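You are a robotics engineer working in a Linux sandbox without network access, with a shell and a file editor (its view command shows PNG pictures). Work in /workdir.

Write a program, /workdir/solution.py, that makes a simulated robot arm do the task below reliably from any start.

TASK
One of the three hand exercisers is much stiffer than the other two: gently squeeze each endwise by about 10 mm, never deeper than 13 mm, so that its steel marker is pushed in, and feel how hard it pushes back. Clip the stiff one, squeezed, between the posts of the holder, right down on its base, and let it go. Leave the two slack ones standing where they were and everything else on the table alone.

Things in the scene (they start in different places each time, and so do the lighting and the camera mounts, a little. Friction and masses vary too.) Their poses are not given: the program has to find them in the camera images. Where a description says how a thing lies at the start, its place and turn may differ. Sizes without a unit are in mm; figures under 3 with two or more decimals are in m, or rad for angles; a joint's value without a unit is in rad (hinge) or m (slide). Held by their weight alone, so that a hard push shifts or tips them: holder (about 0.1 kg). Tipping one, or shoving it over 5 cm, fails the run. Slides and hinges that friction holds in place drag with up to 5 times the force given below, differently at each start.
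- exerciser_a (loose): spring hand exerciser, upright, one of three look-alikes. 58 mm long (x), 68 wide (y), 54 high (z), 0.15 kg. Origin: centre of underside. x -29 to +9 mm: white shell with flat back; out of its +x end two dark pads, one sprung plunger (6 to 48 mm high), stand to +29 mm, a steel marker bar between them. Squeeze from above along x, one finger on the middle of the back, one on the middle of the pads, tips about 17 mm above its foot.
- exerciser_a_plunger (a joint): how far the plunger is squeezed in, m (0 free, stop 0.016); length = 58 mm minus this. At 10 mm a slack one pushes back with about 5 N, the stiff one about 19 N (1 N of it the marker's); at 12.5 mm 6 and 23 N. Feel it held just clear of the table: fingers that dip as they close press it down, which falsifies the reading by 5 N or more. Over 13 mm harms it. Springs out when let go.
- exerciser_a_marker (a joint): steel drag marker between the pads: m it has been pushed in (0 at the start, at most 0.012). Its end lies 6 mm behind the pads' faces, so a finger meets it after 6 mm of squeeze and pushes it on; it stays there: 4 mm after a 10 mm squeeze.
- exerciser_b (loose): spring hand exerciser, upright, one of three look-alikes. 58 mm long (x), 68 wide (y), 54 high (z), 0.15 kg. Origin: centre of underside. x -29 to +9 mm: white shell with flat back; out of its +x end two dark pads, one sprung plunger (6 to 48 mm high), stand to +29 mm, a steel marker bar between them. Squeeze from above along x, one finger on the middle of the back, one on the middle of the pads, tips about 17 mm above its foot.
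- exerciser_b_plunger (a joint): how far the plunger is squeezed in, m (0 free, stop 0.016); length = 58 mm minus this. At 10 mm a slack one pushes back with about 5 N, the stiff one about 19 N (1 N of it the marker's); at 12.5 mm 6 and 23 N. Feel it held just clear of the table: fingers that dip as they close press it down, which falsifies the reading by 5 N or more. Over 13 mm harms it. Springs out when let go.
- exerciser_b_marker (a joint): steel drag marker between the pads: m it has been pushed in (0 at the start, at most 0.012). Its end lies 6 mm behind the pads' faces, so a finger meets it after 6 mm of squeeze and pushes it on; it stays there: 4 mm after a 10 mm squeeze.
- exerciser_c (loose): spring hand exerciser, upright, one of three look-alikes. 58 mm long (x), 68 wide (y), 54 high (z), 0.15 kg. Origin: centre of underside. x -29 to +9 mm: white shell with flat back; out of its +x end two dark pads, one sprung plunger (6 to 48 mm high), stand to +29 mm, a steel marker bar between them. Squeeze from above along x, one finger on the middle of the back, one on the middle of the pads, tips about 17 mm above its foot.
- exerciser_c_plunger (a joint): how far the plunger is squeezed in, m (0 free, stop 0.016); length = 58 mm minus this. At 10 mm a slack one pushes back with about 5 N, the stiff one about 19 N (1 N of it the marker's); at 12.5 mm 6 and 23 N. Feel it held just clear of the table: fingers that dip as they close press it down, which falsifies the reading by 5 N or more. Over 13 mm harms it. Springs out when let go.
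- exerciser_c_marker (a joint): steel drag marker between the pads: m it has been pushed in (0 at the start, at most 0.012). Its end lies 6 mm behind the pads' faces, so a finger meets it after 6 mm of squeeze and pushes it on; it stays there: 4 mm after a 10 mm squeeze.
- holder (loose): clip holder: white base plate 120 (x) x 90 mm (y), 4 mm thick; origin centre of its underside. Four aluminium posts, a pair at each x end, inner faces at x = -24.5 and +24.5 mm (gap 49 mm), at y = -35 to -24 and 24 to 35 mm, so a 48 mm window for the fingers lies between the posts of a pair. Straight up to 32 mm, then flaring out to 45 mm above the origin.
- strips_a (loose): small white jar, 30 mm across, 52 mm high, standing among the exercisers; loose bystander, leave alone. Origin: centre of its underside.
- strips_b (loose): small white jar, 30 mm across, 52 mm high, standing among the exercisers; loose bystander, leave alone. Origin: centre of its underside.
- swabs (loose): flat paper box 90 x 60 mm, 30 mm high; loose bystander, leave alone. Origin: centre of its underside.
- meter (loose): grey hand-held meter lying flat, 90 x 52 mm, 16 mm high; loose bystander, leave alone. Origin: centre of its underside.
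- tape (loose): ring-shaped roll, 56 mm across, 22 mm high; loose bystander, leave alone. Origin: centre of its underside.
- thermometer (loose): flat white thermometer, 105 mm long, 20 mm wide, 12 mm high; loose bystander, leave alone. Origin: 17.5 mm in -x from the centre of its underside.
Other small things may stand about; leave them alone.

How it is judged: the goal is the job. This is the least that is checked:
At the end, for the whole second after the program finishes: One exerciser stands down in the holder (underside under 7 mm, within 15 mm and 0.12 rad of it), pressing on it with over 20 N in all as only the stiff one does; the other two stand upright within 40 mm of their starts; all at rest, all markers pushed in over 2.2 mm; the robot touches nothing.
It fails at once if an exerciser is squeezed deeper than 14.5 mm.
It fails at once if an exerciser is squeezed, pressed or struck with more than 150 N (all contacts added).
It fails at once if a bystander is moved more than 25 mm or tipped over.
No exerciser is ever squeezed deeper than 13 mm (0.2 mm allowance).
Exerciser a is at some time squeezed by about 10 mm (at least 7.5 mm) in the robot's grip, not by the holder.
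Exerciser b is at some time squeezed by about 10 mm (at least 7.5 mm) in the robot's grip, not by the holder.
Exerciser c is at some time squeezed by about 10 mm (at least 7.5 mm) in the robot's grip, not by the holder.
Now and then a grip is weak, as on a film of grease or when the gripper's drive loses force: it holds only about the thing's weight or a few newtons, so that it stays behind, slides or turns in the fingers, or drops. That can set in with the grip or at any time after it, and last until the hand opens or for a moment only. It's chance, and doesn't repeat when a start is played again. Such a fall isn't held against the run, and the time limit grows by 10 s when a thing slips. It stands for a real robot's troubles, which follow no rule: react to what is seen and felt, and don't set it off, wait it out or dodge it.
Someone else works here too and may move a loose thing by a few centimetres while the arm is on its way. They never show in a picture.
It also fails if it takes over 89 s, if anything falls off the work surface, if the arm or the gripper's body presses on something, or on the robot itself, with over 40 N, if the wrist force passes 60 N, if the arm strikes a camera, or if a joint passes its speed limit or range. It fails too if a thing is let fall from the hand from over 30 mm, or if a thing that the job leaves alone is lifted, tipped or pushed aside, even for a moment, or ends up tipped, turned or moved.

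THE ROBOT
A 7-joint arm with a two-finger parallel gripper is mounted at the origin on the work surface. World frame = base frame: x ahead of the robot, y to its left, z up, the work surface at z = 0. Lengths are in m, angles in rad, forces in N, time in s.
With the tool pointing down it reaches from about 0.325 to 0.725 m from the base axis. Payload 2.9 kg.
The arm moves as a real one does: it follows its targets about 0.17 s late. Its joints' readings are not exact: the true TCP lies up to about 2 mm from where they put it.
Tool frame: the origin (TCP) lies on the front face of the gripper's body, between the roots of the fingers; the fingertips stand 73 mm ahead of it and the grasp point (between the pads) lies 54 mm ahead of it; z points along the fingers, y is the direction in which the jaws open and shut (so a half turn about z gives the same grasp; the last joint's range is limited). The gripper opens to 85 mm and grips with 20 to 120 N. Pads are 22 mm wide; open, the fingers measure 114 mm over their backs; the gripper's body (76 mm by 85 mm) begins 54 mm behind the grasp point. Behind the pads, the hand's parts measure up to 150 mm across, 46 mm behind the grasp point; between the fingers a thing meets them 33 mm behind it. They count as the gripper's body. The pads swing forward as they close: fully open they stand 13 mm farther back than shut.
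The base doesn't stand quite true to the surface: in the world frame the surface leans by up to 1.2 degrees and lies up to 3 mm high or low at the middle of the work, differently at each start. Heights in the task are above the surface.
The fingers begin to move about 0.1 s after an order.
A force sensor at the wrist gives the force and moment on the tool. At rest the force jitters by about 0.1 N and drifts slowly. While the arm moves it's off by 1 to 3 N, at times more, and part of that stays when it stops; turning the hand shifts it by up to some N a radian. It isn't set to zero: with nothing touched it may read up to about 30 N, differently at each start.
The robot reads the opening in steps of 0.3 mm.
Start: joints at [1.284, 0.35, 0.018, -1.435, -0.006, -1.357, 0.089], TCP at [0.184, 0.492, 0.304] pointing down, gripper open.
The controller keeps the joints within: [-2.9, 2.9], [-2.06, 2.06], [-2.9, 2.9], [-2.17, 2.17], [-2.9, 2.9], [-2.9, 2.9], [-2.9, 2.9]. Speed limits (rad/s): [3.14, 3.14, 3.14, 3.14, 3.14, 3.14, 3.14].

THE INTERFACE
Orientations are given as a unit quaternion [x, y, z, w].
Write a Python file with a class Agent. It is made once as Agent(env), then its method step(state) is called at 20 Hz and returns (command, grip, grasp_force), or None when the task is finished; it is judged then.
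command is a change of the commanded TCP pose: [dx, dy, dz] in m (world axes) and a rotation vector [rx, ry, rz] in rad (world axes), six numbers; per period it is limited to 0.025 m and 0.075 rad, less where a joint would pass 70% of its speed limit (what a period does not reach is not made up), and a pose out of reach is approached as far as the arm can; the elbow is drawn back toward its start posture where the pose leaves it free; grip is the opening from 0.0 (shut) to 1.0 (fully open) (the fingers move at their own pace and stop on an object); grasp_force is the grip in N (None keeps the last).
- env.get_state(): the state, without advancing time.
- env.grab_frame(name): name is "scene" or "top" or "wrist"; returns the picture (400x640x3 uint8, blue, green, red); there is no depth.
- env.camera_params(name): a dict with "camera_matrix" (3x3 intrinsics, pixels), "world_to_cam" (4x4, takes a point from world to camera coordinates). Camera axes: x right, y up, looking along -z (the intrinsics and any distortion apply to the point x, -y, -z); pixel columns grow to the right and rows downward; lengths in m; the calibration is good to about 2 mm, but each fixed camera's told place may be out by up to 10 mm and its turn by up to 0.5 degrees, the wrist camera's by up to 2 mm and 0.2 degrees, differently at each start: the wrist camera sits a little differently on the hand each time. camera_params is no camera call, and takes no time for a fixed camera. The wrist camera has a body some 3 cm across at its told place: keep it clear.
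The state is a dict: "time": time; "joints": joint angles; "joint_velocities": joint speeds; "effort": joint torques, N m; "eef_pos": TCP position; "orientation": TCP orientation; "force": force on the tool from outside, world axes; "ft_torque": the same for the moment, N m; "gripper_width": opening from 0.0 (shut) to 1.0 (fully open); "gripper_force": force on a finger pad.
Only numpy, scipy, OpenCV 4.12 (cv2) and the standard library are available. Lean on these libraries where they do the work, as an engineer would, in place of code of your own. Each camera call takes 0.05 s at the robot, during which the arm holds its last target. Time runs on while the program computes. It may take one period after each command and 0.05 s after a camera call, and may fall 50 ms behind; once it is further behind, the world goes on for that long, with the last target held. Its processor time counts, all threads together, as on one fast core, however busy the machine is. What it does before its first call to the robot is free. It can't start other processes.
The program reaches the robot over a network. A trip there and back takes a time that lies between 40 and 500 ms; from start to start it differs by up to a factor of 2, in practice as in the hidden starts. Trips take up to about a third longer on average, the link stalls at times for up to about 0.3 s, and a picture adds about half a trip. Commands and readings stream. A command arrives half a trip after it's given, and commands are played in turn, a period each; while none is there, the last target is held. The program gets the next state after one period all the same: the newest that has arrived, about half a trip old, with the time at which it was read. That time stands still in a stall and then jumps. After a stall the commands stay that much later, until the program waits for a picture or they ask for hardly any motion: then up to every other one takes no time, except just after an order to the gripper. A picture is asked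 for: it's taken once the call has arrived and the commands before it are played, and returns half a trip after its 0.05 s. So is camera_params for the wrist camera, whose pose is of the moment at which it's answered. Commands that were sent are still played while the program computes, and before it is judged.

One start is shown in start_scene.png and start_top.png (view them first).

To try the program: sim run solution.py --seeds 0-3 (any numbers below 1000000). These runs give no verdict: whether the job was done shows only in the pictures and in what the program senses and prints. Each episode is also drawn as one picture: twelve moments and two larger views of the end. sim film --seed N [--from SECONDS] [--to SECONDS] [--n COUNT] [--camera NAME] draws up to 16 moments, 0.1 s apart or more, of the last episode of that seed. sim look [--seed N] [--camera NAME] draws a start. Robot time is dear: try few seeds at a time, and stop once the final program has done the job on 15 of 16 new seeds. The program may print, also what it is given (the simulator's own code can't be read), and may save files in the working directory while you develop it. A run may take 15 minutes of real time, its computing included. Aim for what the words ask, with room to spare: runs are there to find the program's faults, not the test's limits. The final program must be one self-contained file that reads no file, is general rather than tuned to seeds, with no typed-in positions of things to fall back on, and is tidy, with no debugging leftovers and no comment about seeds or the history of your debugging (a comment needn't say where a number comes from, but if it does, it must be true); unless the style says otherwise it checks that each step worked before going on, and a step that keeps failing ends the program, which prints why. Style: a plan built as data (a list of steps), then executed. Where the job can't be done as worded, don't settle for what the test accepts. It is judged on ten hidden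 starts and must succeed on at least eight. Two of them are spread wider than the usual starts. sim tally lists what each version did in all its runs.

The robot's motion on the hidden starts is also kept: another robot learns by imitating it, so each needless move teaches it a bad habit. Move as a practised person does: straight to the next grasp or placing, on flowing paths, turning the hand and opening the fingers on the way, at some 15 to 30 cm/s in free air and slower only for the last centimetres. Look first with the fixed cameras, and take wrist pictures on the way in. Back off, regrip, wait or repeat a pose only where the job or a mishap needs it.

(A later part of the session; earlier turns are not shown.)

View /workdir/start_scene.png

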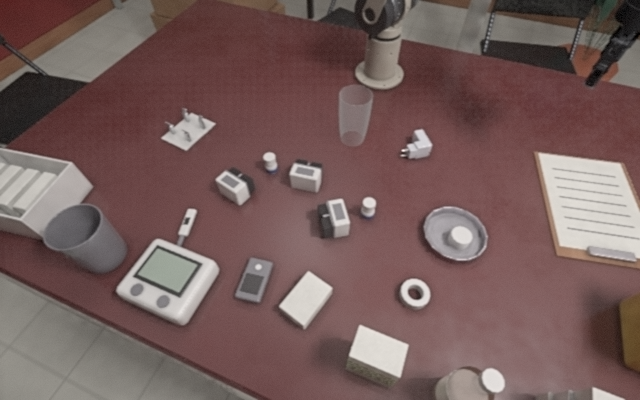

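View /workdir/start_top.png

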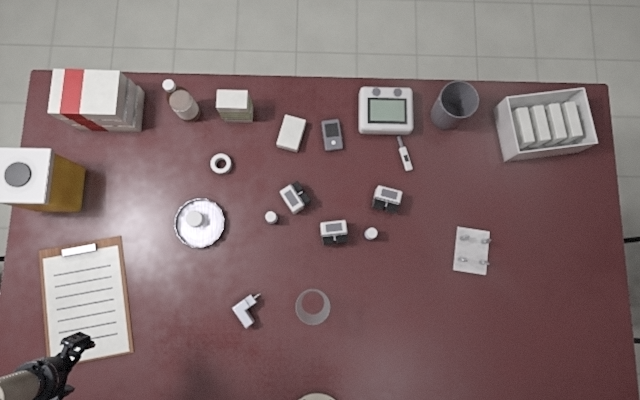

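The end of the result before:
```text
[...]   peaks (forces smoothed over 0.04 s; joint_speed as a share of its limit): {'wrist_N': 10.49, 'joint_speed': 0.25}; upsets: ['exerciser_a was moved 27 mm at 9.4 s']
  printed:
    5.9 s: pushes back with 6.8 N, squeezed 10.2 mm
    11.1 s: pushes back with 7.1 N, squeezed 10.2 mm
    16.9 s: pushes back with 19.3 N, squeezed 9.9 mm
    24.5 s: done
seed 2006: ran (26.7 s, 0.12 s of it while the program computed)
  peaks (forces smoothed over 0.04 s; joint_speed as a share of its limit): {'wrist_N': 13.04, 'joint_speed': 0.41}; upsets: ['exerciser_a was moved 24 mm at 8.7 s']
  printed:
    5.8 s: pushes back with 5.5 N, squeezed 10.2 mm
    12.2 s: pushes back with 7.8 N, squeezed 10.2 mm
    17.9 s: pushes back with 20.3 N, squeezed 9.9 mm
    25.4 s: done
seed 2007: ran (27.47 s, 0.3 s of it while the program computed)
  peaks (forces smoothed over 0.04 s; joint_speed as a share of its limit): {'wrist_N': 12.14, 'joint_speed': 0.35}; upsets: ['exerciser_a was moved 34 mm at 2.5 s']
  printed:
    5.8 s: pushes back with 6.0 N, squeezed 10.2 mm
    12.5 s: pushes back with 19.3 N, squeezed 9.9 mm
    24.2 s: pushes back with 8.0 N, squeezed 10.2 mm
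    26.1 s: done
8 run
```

```bash
cd /workdir; sim run solution.py --seeds 2008-2015 | grep -v drawn; sim film --seed 2000 --from 9 --to 17.5 --n 12 --camera wrist; python3 -c "
import cv2,numpy as np,glob,os
I=[cv2.imread(max(glob.glob(f'pics/film_*_{s}.png'),key=os.path.getmtime)) for s in list(range(2000,2016))+[1015]]
T=[np.hstack([cv2.resize(i[20:190,30:270],(381,270),interpolation=cv2.INTER_CUBIC),cv2.resize(i[470:640,930:1170],(381,270),interpolation=cv2.INTER_CUBIC)]) for i in I]
T+=[T[0]*0]
cv2.imwrite('m.png',np.vstack([np.hstack(T[i:i+3]) for i in range(0,18,3)]))
T=[cv2.resize(i[750:1080,700:1130],(430,330)) for i in I[:16]]
cv2.imwrite('m2.png',np.vstack([np.hstack(T[i:i+4]) for i in range(0,16,4)]))"
```

View /workdir/m.png

View /workdir/m2.png

View /workdir/pics/part_4_2000.png

```text
seed 2008: ran (26.62 s, 0.37 s of it while the program computed)
  peaks (forces smoothed over 0.04 s; joint_speed as a share of its limit): {'wrist_N': 12.6, 'joint_speed': 0.27}
  printed:
    5.8 s: pushes back with 7.1 N, squeezed 10.2 mm
    11.2 s: pushes back with 19.8 N, squeezed 9.9 mm
    23.3 s: pushes back with 6.6 N, squeezed 10.2 mm
    25.2 s: done
seed 2009: ran (33.76 s, 0.13 s of it while the program computed)
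  peaks (forces smoothed over 0.04 s; joint_speed as a share of its limit): {'wrist_N': 25.59, 'joint_speed': 0.46}; upsets: ['exerciser_a was moved 31 mm at 4.6 s']
  printed:
    6.2 s: pushes back with 5.0 N, squeezed 10.2 mm
    19.0 s: pushes back with 7.6 N, squeezed 10.2 mm
    24.8 s: pushes back with 20.1 N, squeezed 9.9 mm
    32.3 s: done
seed 2010: ran (25.11 s, 0.26 s of it while the program computed)
  peaks (forces smoothed over 0.04 s; joint_speed as a share of its limit): {'wrist_N': 15.99, 'joint_speed': 0.36}
  printed:
    6.1 s: pushes back with 6.7 N, squeezed 10.2 mm
    11.6 s: pushes back with 8.0 N, squeezed 10.2 mm
    17.0 s: pushes back with 20.3 N, squeezed 9.9 mm
    23.8 s: done
seed 2011: ran (26.67 s, 0.29 s of it while the program computed)
  peaks (forces smoothed over 0.04 s; joint_speed as a share of its limit): {'wrist_N': 11.34, 'joint_speed': 0.36}; upsets: ['exerciser_a was moved 30 mm at 2.3 s']
  printed:
    5.9 s: pushes back with 20.2 N, squeezed 9.9 mm
    17.8 s: pushes back with 6.7 N, squeezed 10.2 mm
    23.4 s: pushes back with 7.3 N, squeezed 10.2 mm
    25.3 s: done
seed 2012: ran (25.27 s, 0.12 s of it while the program computed)
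  peaks (forces smoothed over 0.04 s; joint_speed as a share of its limit): {'wrist_N': 19.51, 'joint_speed': 0.31}
  printed:
    5.4 s: pushes back with 7.4 N, squeezed 10.2 mm
    10.6 s: pushes back with 18.6 N, squeezed 9.9 mm
    22.1 s: pushes back with 6.0 N, squeezed 10.2 mm
    23.9 s: done
seed 2013: ran (32.79 s, 0.32 s of it while the program computed)
  peaks (forces smoothed over 0.04 s; joint_speed as a share of its limit): {'wrist_N': 11.06, 'joint_speed': 0.39}; upsets: ['exerciser_a was moved 24 mm at 8.6 s']
  printed:
    5.8 s: pushes back with 6.4 N, squeezed 10.2 mm
    11.9 s: pushes back with 6.7 N, squeezed 10.2 mm
    23.1 s: pushes back with 19.6 N, squeezed 9.9 mm
    31.4 s: done
seed 2014: ran (25.06 s, 0.29 s of it while the program computed)
  peaks (forces smoothed over 0.04 s; joint_speed as a share of its limit): {'wrist_N': 12.38, 'joint_speed': 0.33}; upsets: ['exerciser_a was moved 28 mm at 9.2 s']
  printed:
    5.9 s: pushes back with 6.2 N, squeezed 10.2 mm
    12.0 s: pushes back with 6.4 N, squeezed 10.2 mm
    17.9 s: pushes back with 19.9 N, squeezed 9.9 mm
    23.7 s: done
seed 2015: ran (27.61 s, 0.23 s of it while the program computed)
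  peaks (forces smoothed over 0.04 s; joint_speed as a share of its limit): {'wrist_N': 11.22, 'joint_speed': 0.32}; upsets: ['exerciser_a was moved 31 mm at 8.5 s']
  printed:
    5.6 s: pushes back with 7.8 N, squeezed 10.2 mm
    12.6 s: pushes back with 5.2 N, squeezed 10.2 mm
    19.7 s: pushes back with 19.3 N, squeezed 9.9 mm
    26.2 s: done
8 run
picture: /workdir/pics/part_4_2000.png
```

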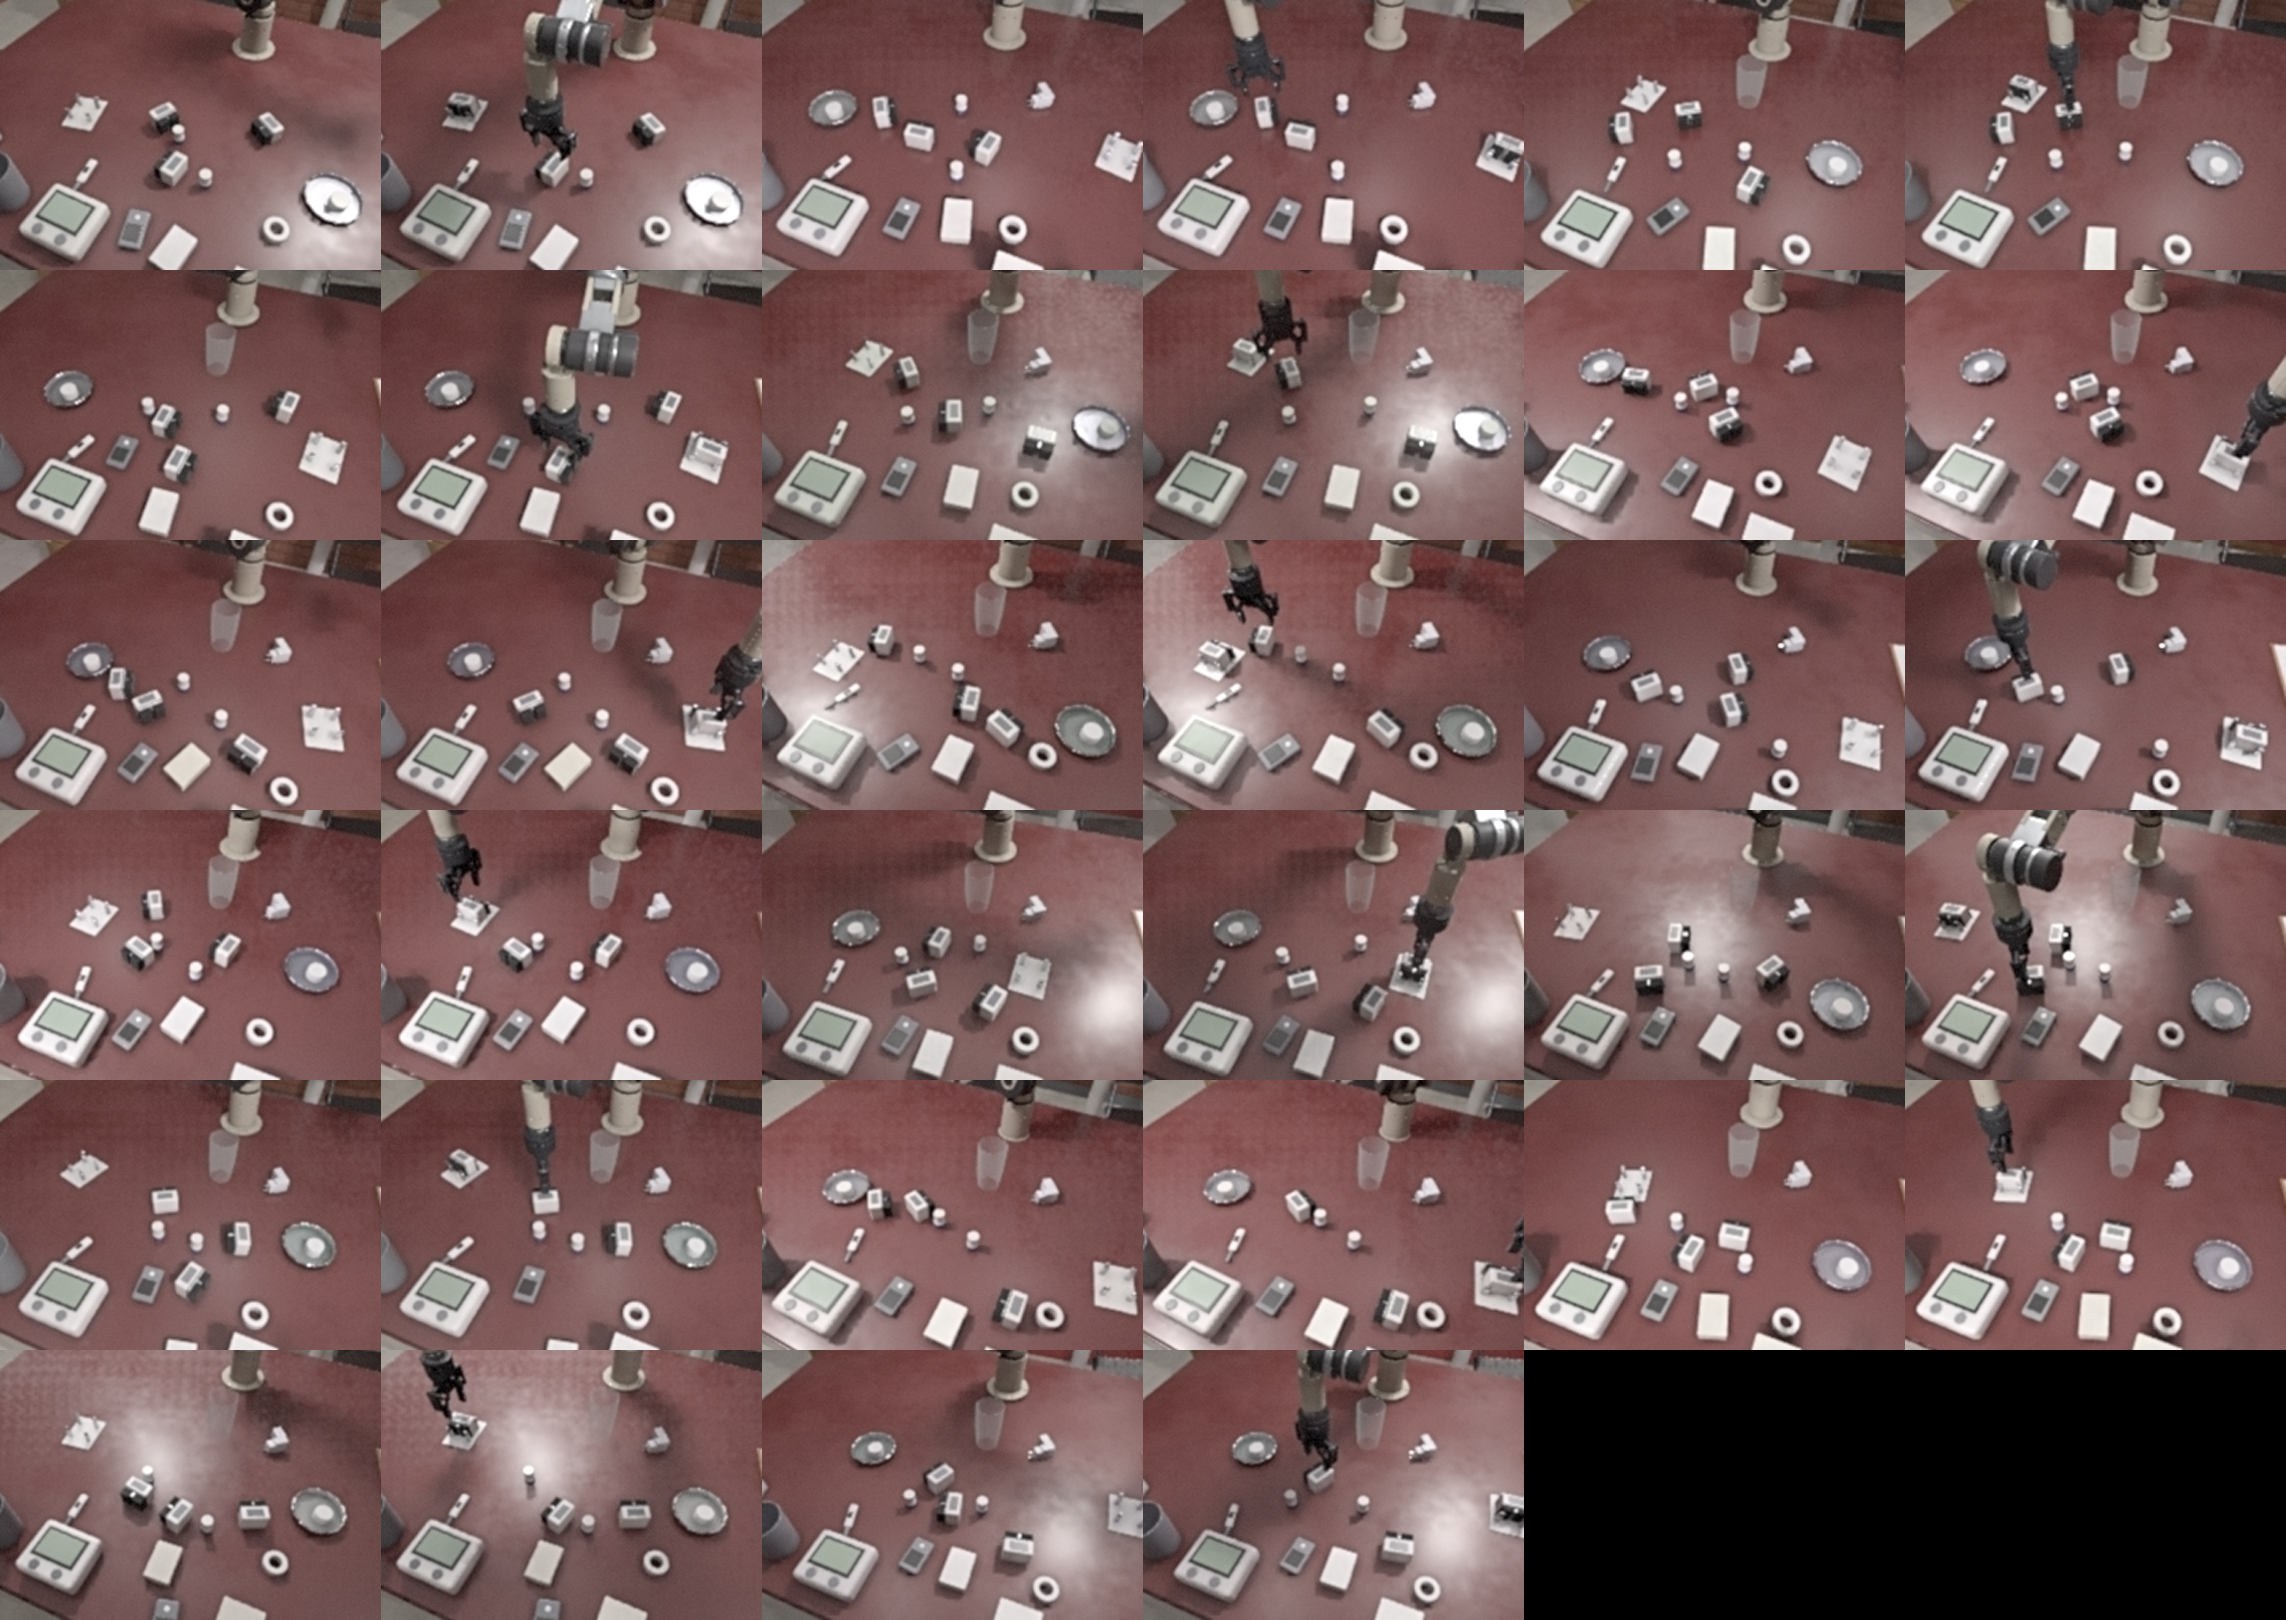

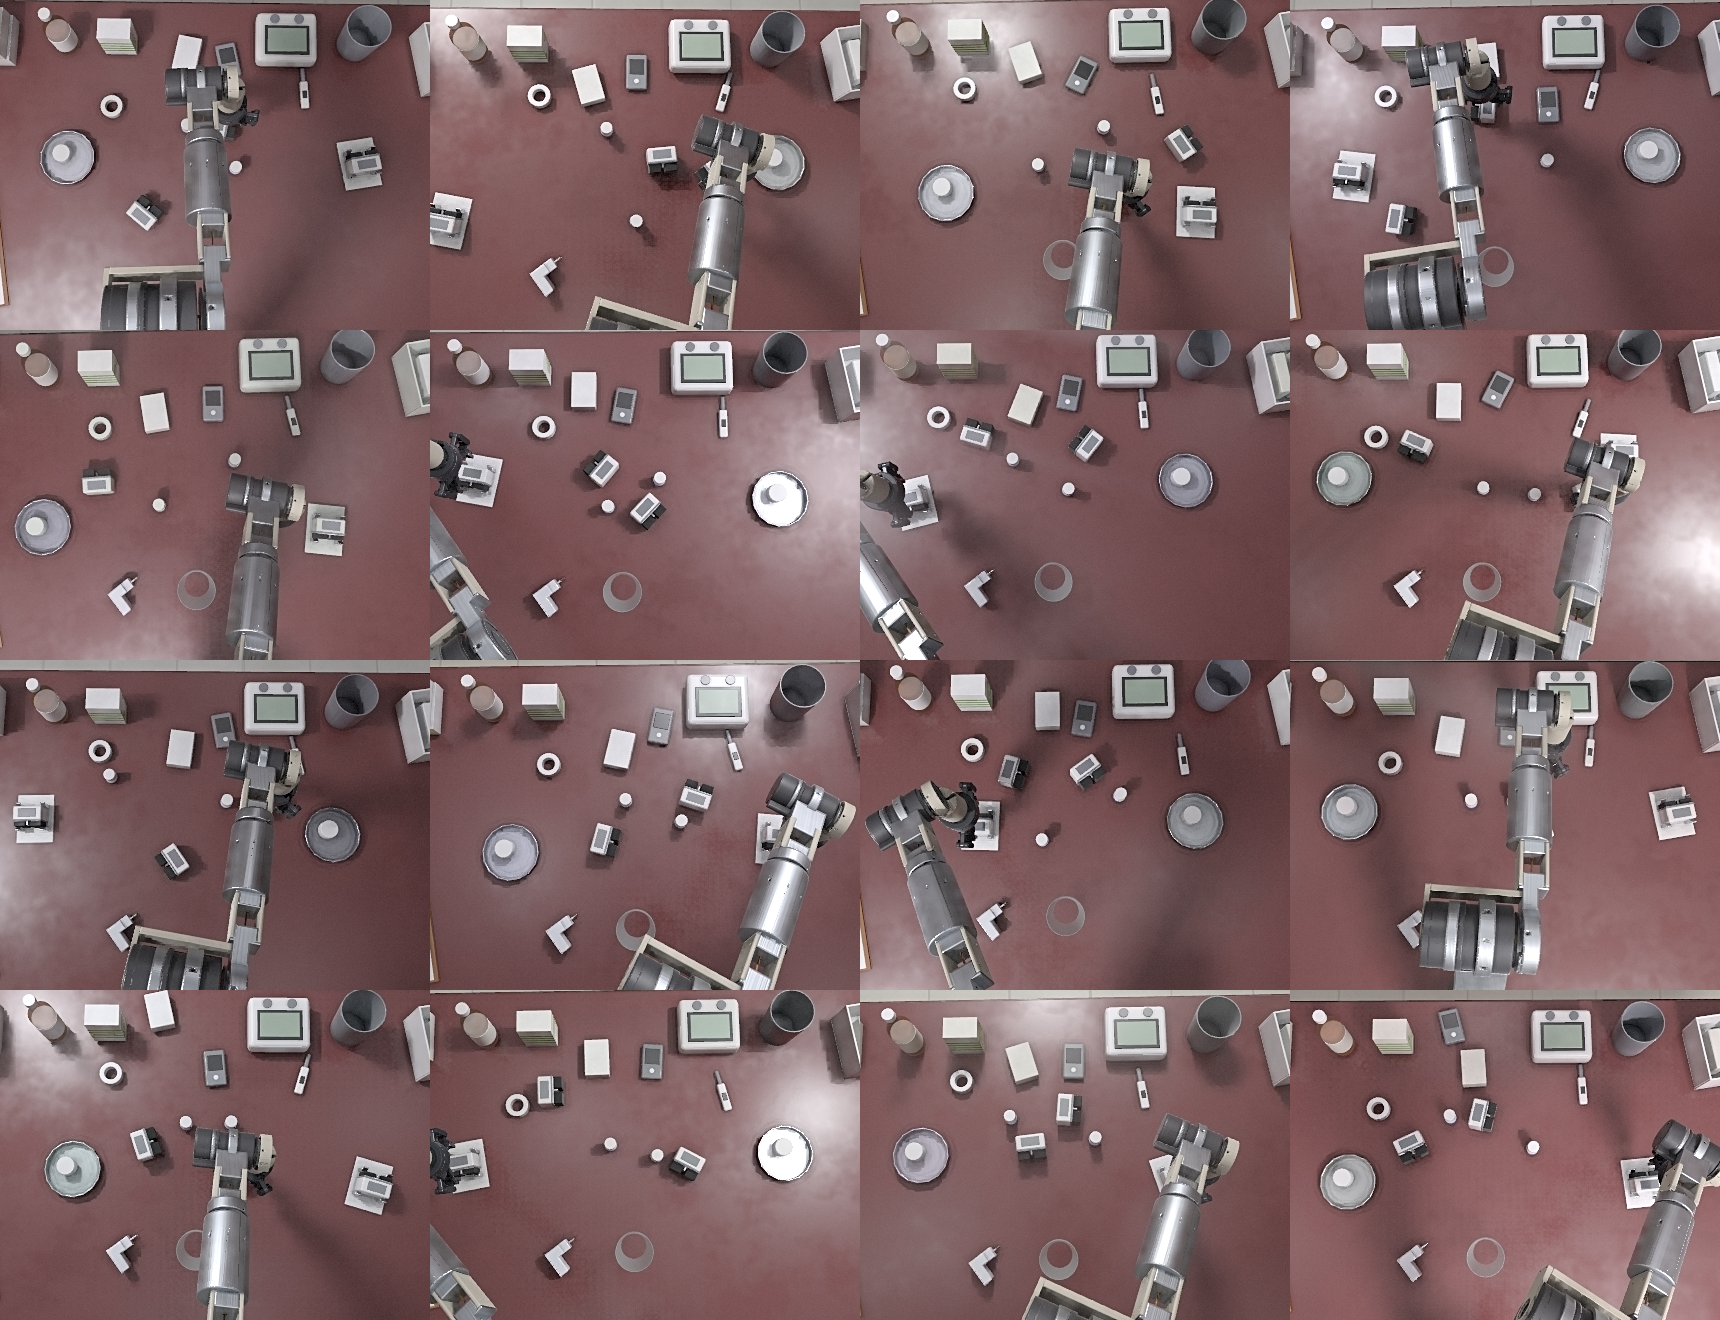

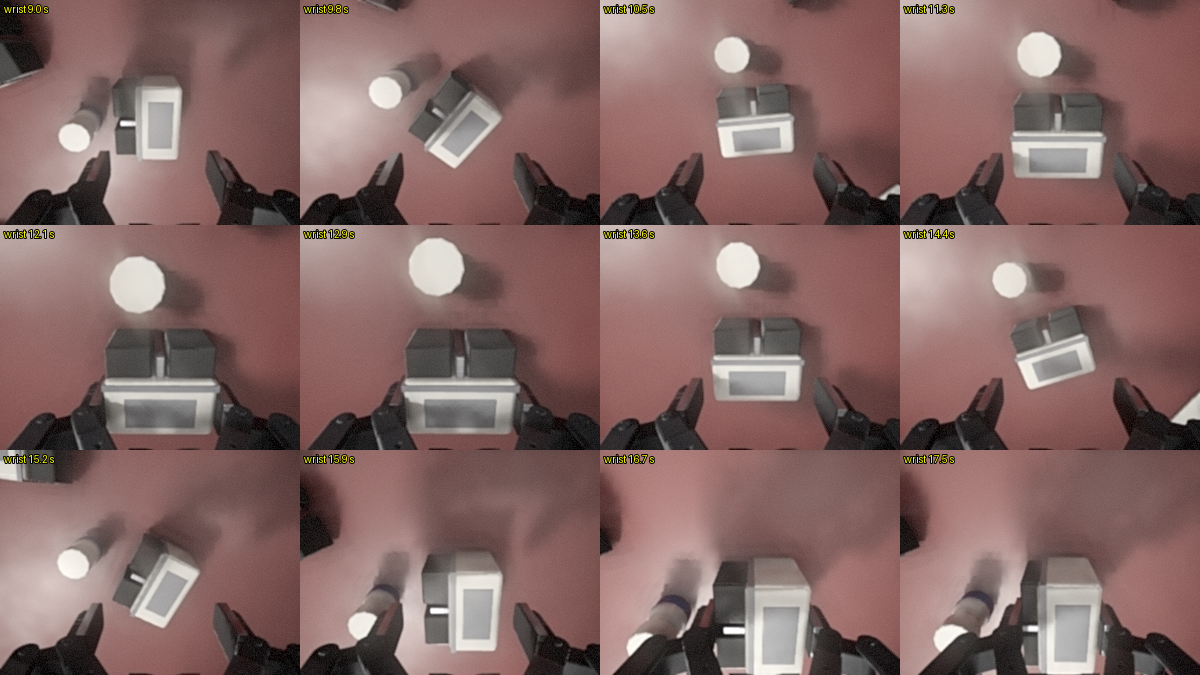

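```bash
cd /workdir; sim film --seed 2009 --from 9.5 --to 19 --n 8 --camera wrist; sim film --seed 2013 --from 14.5 --to 23 --n 8 --camera wrist; python3 -c "
import cv2,numpy as np,glob
cv2.imwrite('m.png',np.vstack([cv2.imread(glob.glob(f'pics/part_*_{s}.png')[0]) for s in (2009,2013)]))"; sim tally | tail -8; grep -n -i -E "seed|debug|dbg|open\(" solution.py; awk 'length>125' solution.py; wc -l solution.py
```

View /workdir/m.png

```text
picture: /workdir/pics/part_5_2009.png
picture: /workdir/pics/part_6_2013.png
version 10, x_7.py: 1 runs, on seeds 7; peak wrist force 13 N, highest fall 0 mm, largest shift of a thing to be left alone 0 mm
version 11, x_9.py: 1 runs, on seeds 9; peak wrist force 9 N, highest fall 1 mm, largest shift of a thing to be left alone 0 mm
version 12, x_11.py: 1 runs, on seeds 11; peak wrist force 12 N, highest fall 5 mm, largest shift of a thing to be left alone 0 mm
version 13, x.py: 8 runs, on seeds 12-19; peak wrist force 23 N, highest fall 0 mm, largest shift of a thing to be left alone 0 mm
version 14, solution.py: 16 runs, on seeds 1000-1015; peak wrist force 27 N, highest fall 0 mm, largest shift of a thing to be left alone 42 mm
version 15, x.py: 1 runs, on seeds 1015; peak wrist force 4 N, highest fall 0 mm, largest shift of a thing to be left alone 0 mm
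version 16, x.py: 1 runs, on seeds 1015; peak wrist force 12 N, highest fall 0 mm, largest shift of a thing to be left alone 0 mm
version 17, solution.py as it stands: 17 runs, on seeds 1015,2000-2015; peak wrist force 27 N, highest fall 1 mm, largest shift of a thing to be left alone 0 mm
834 solution.py
```

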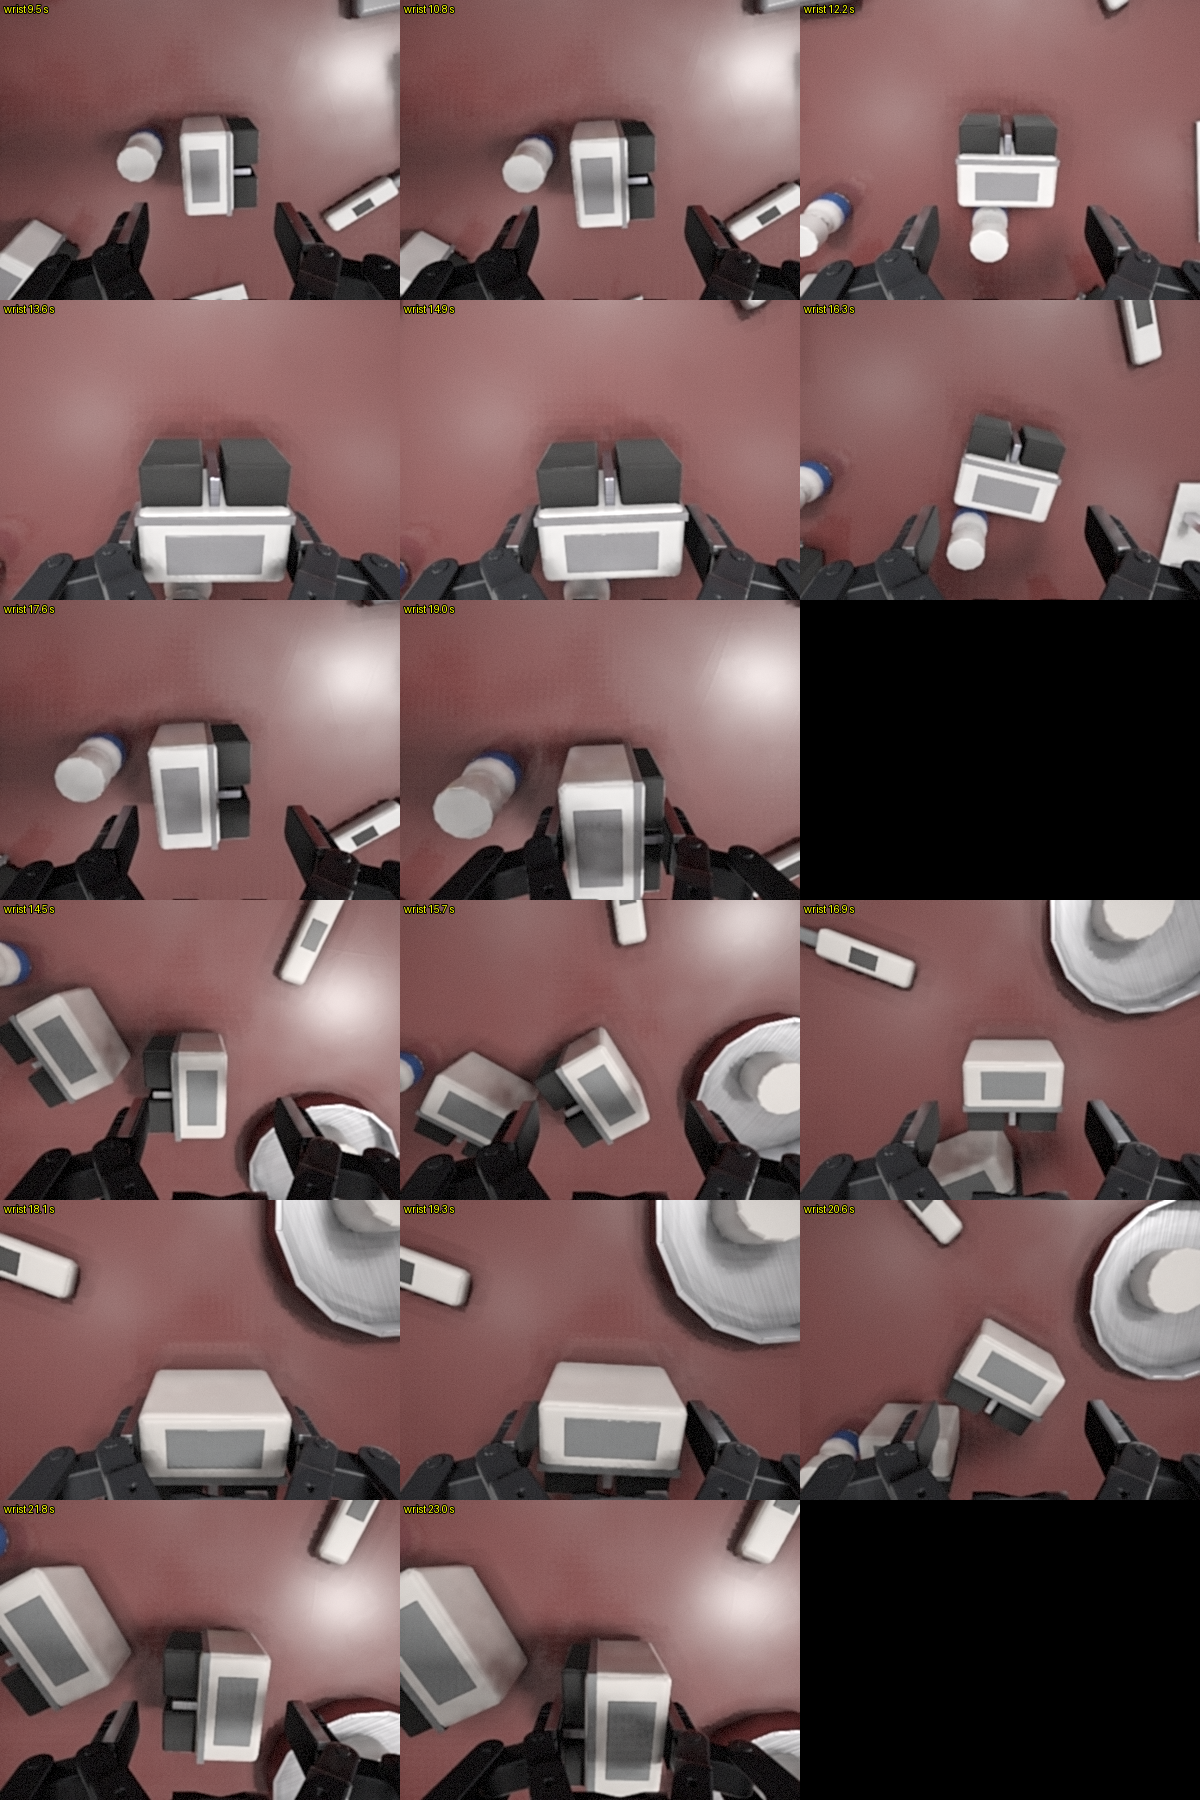

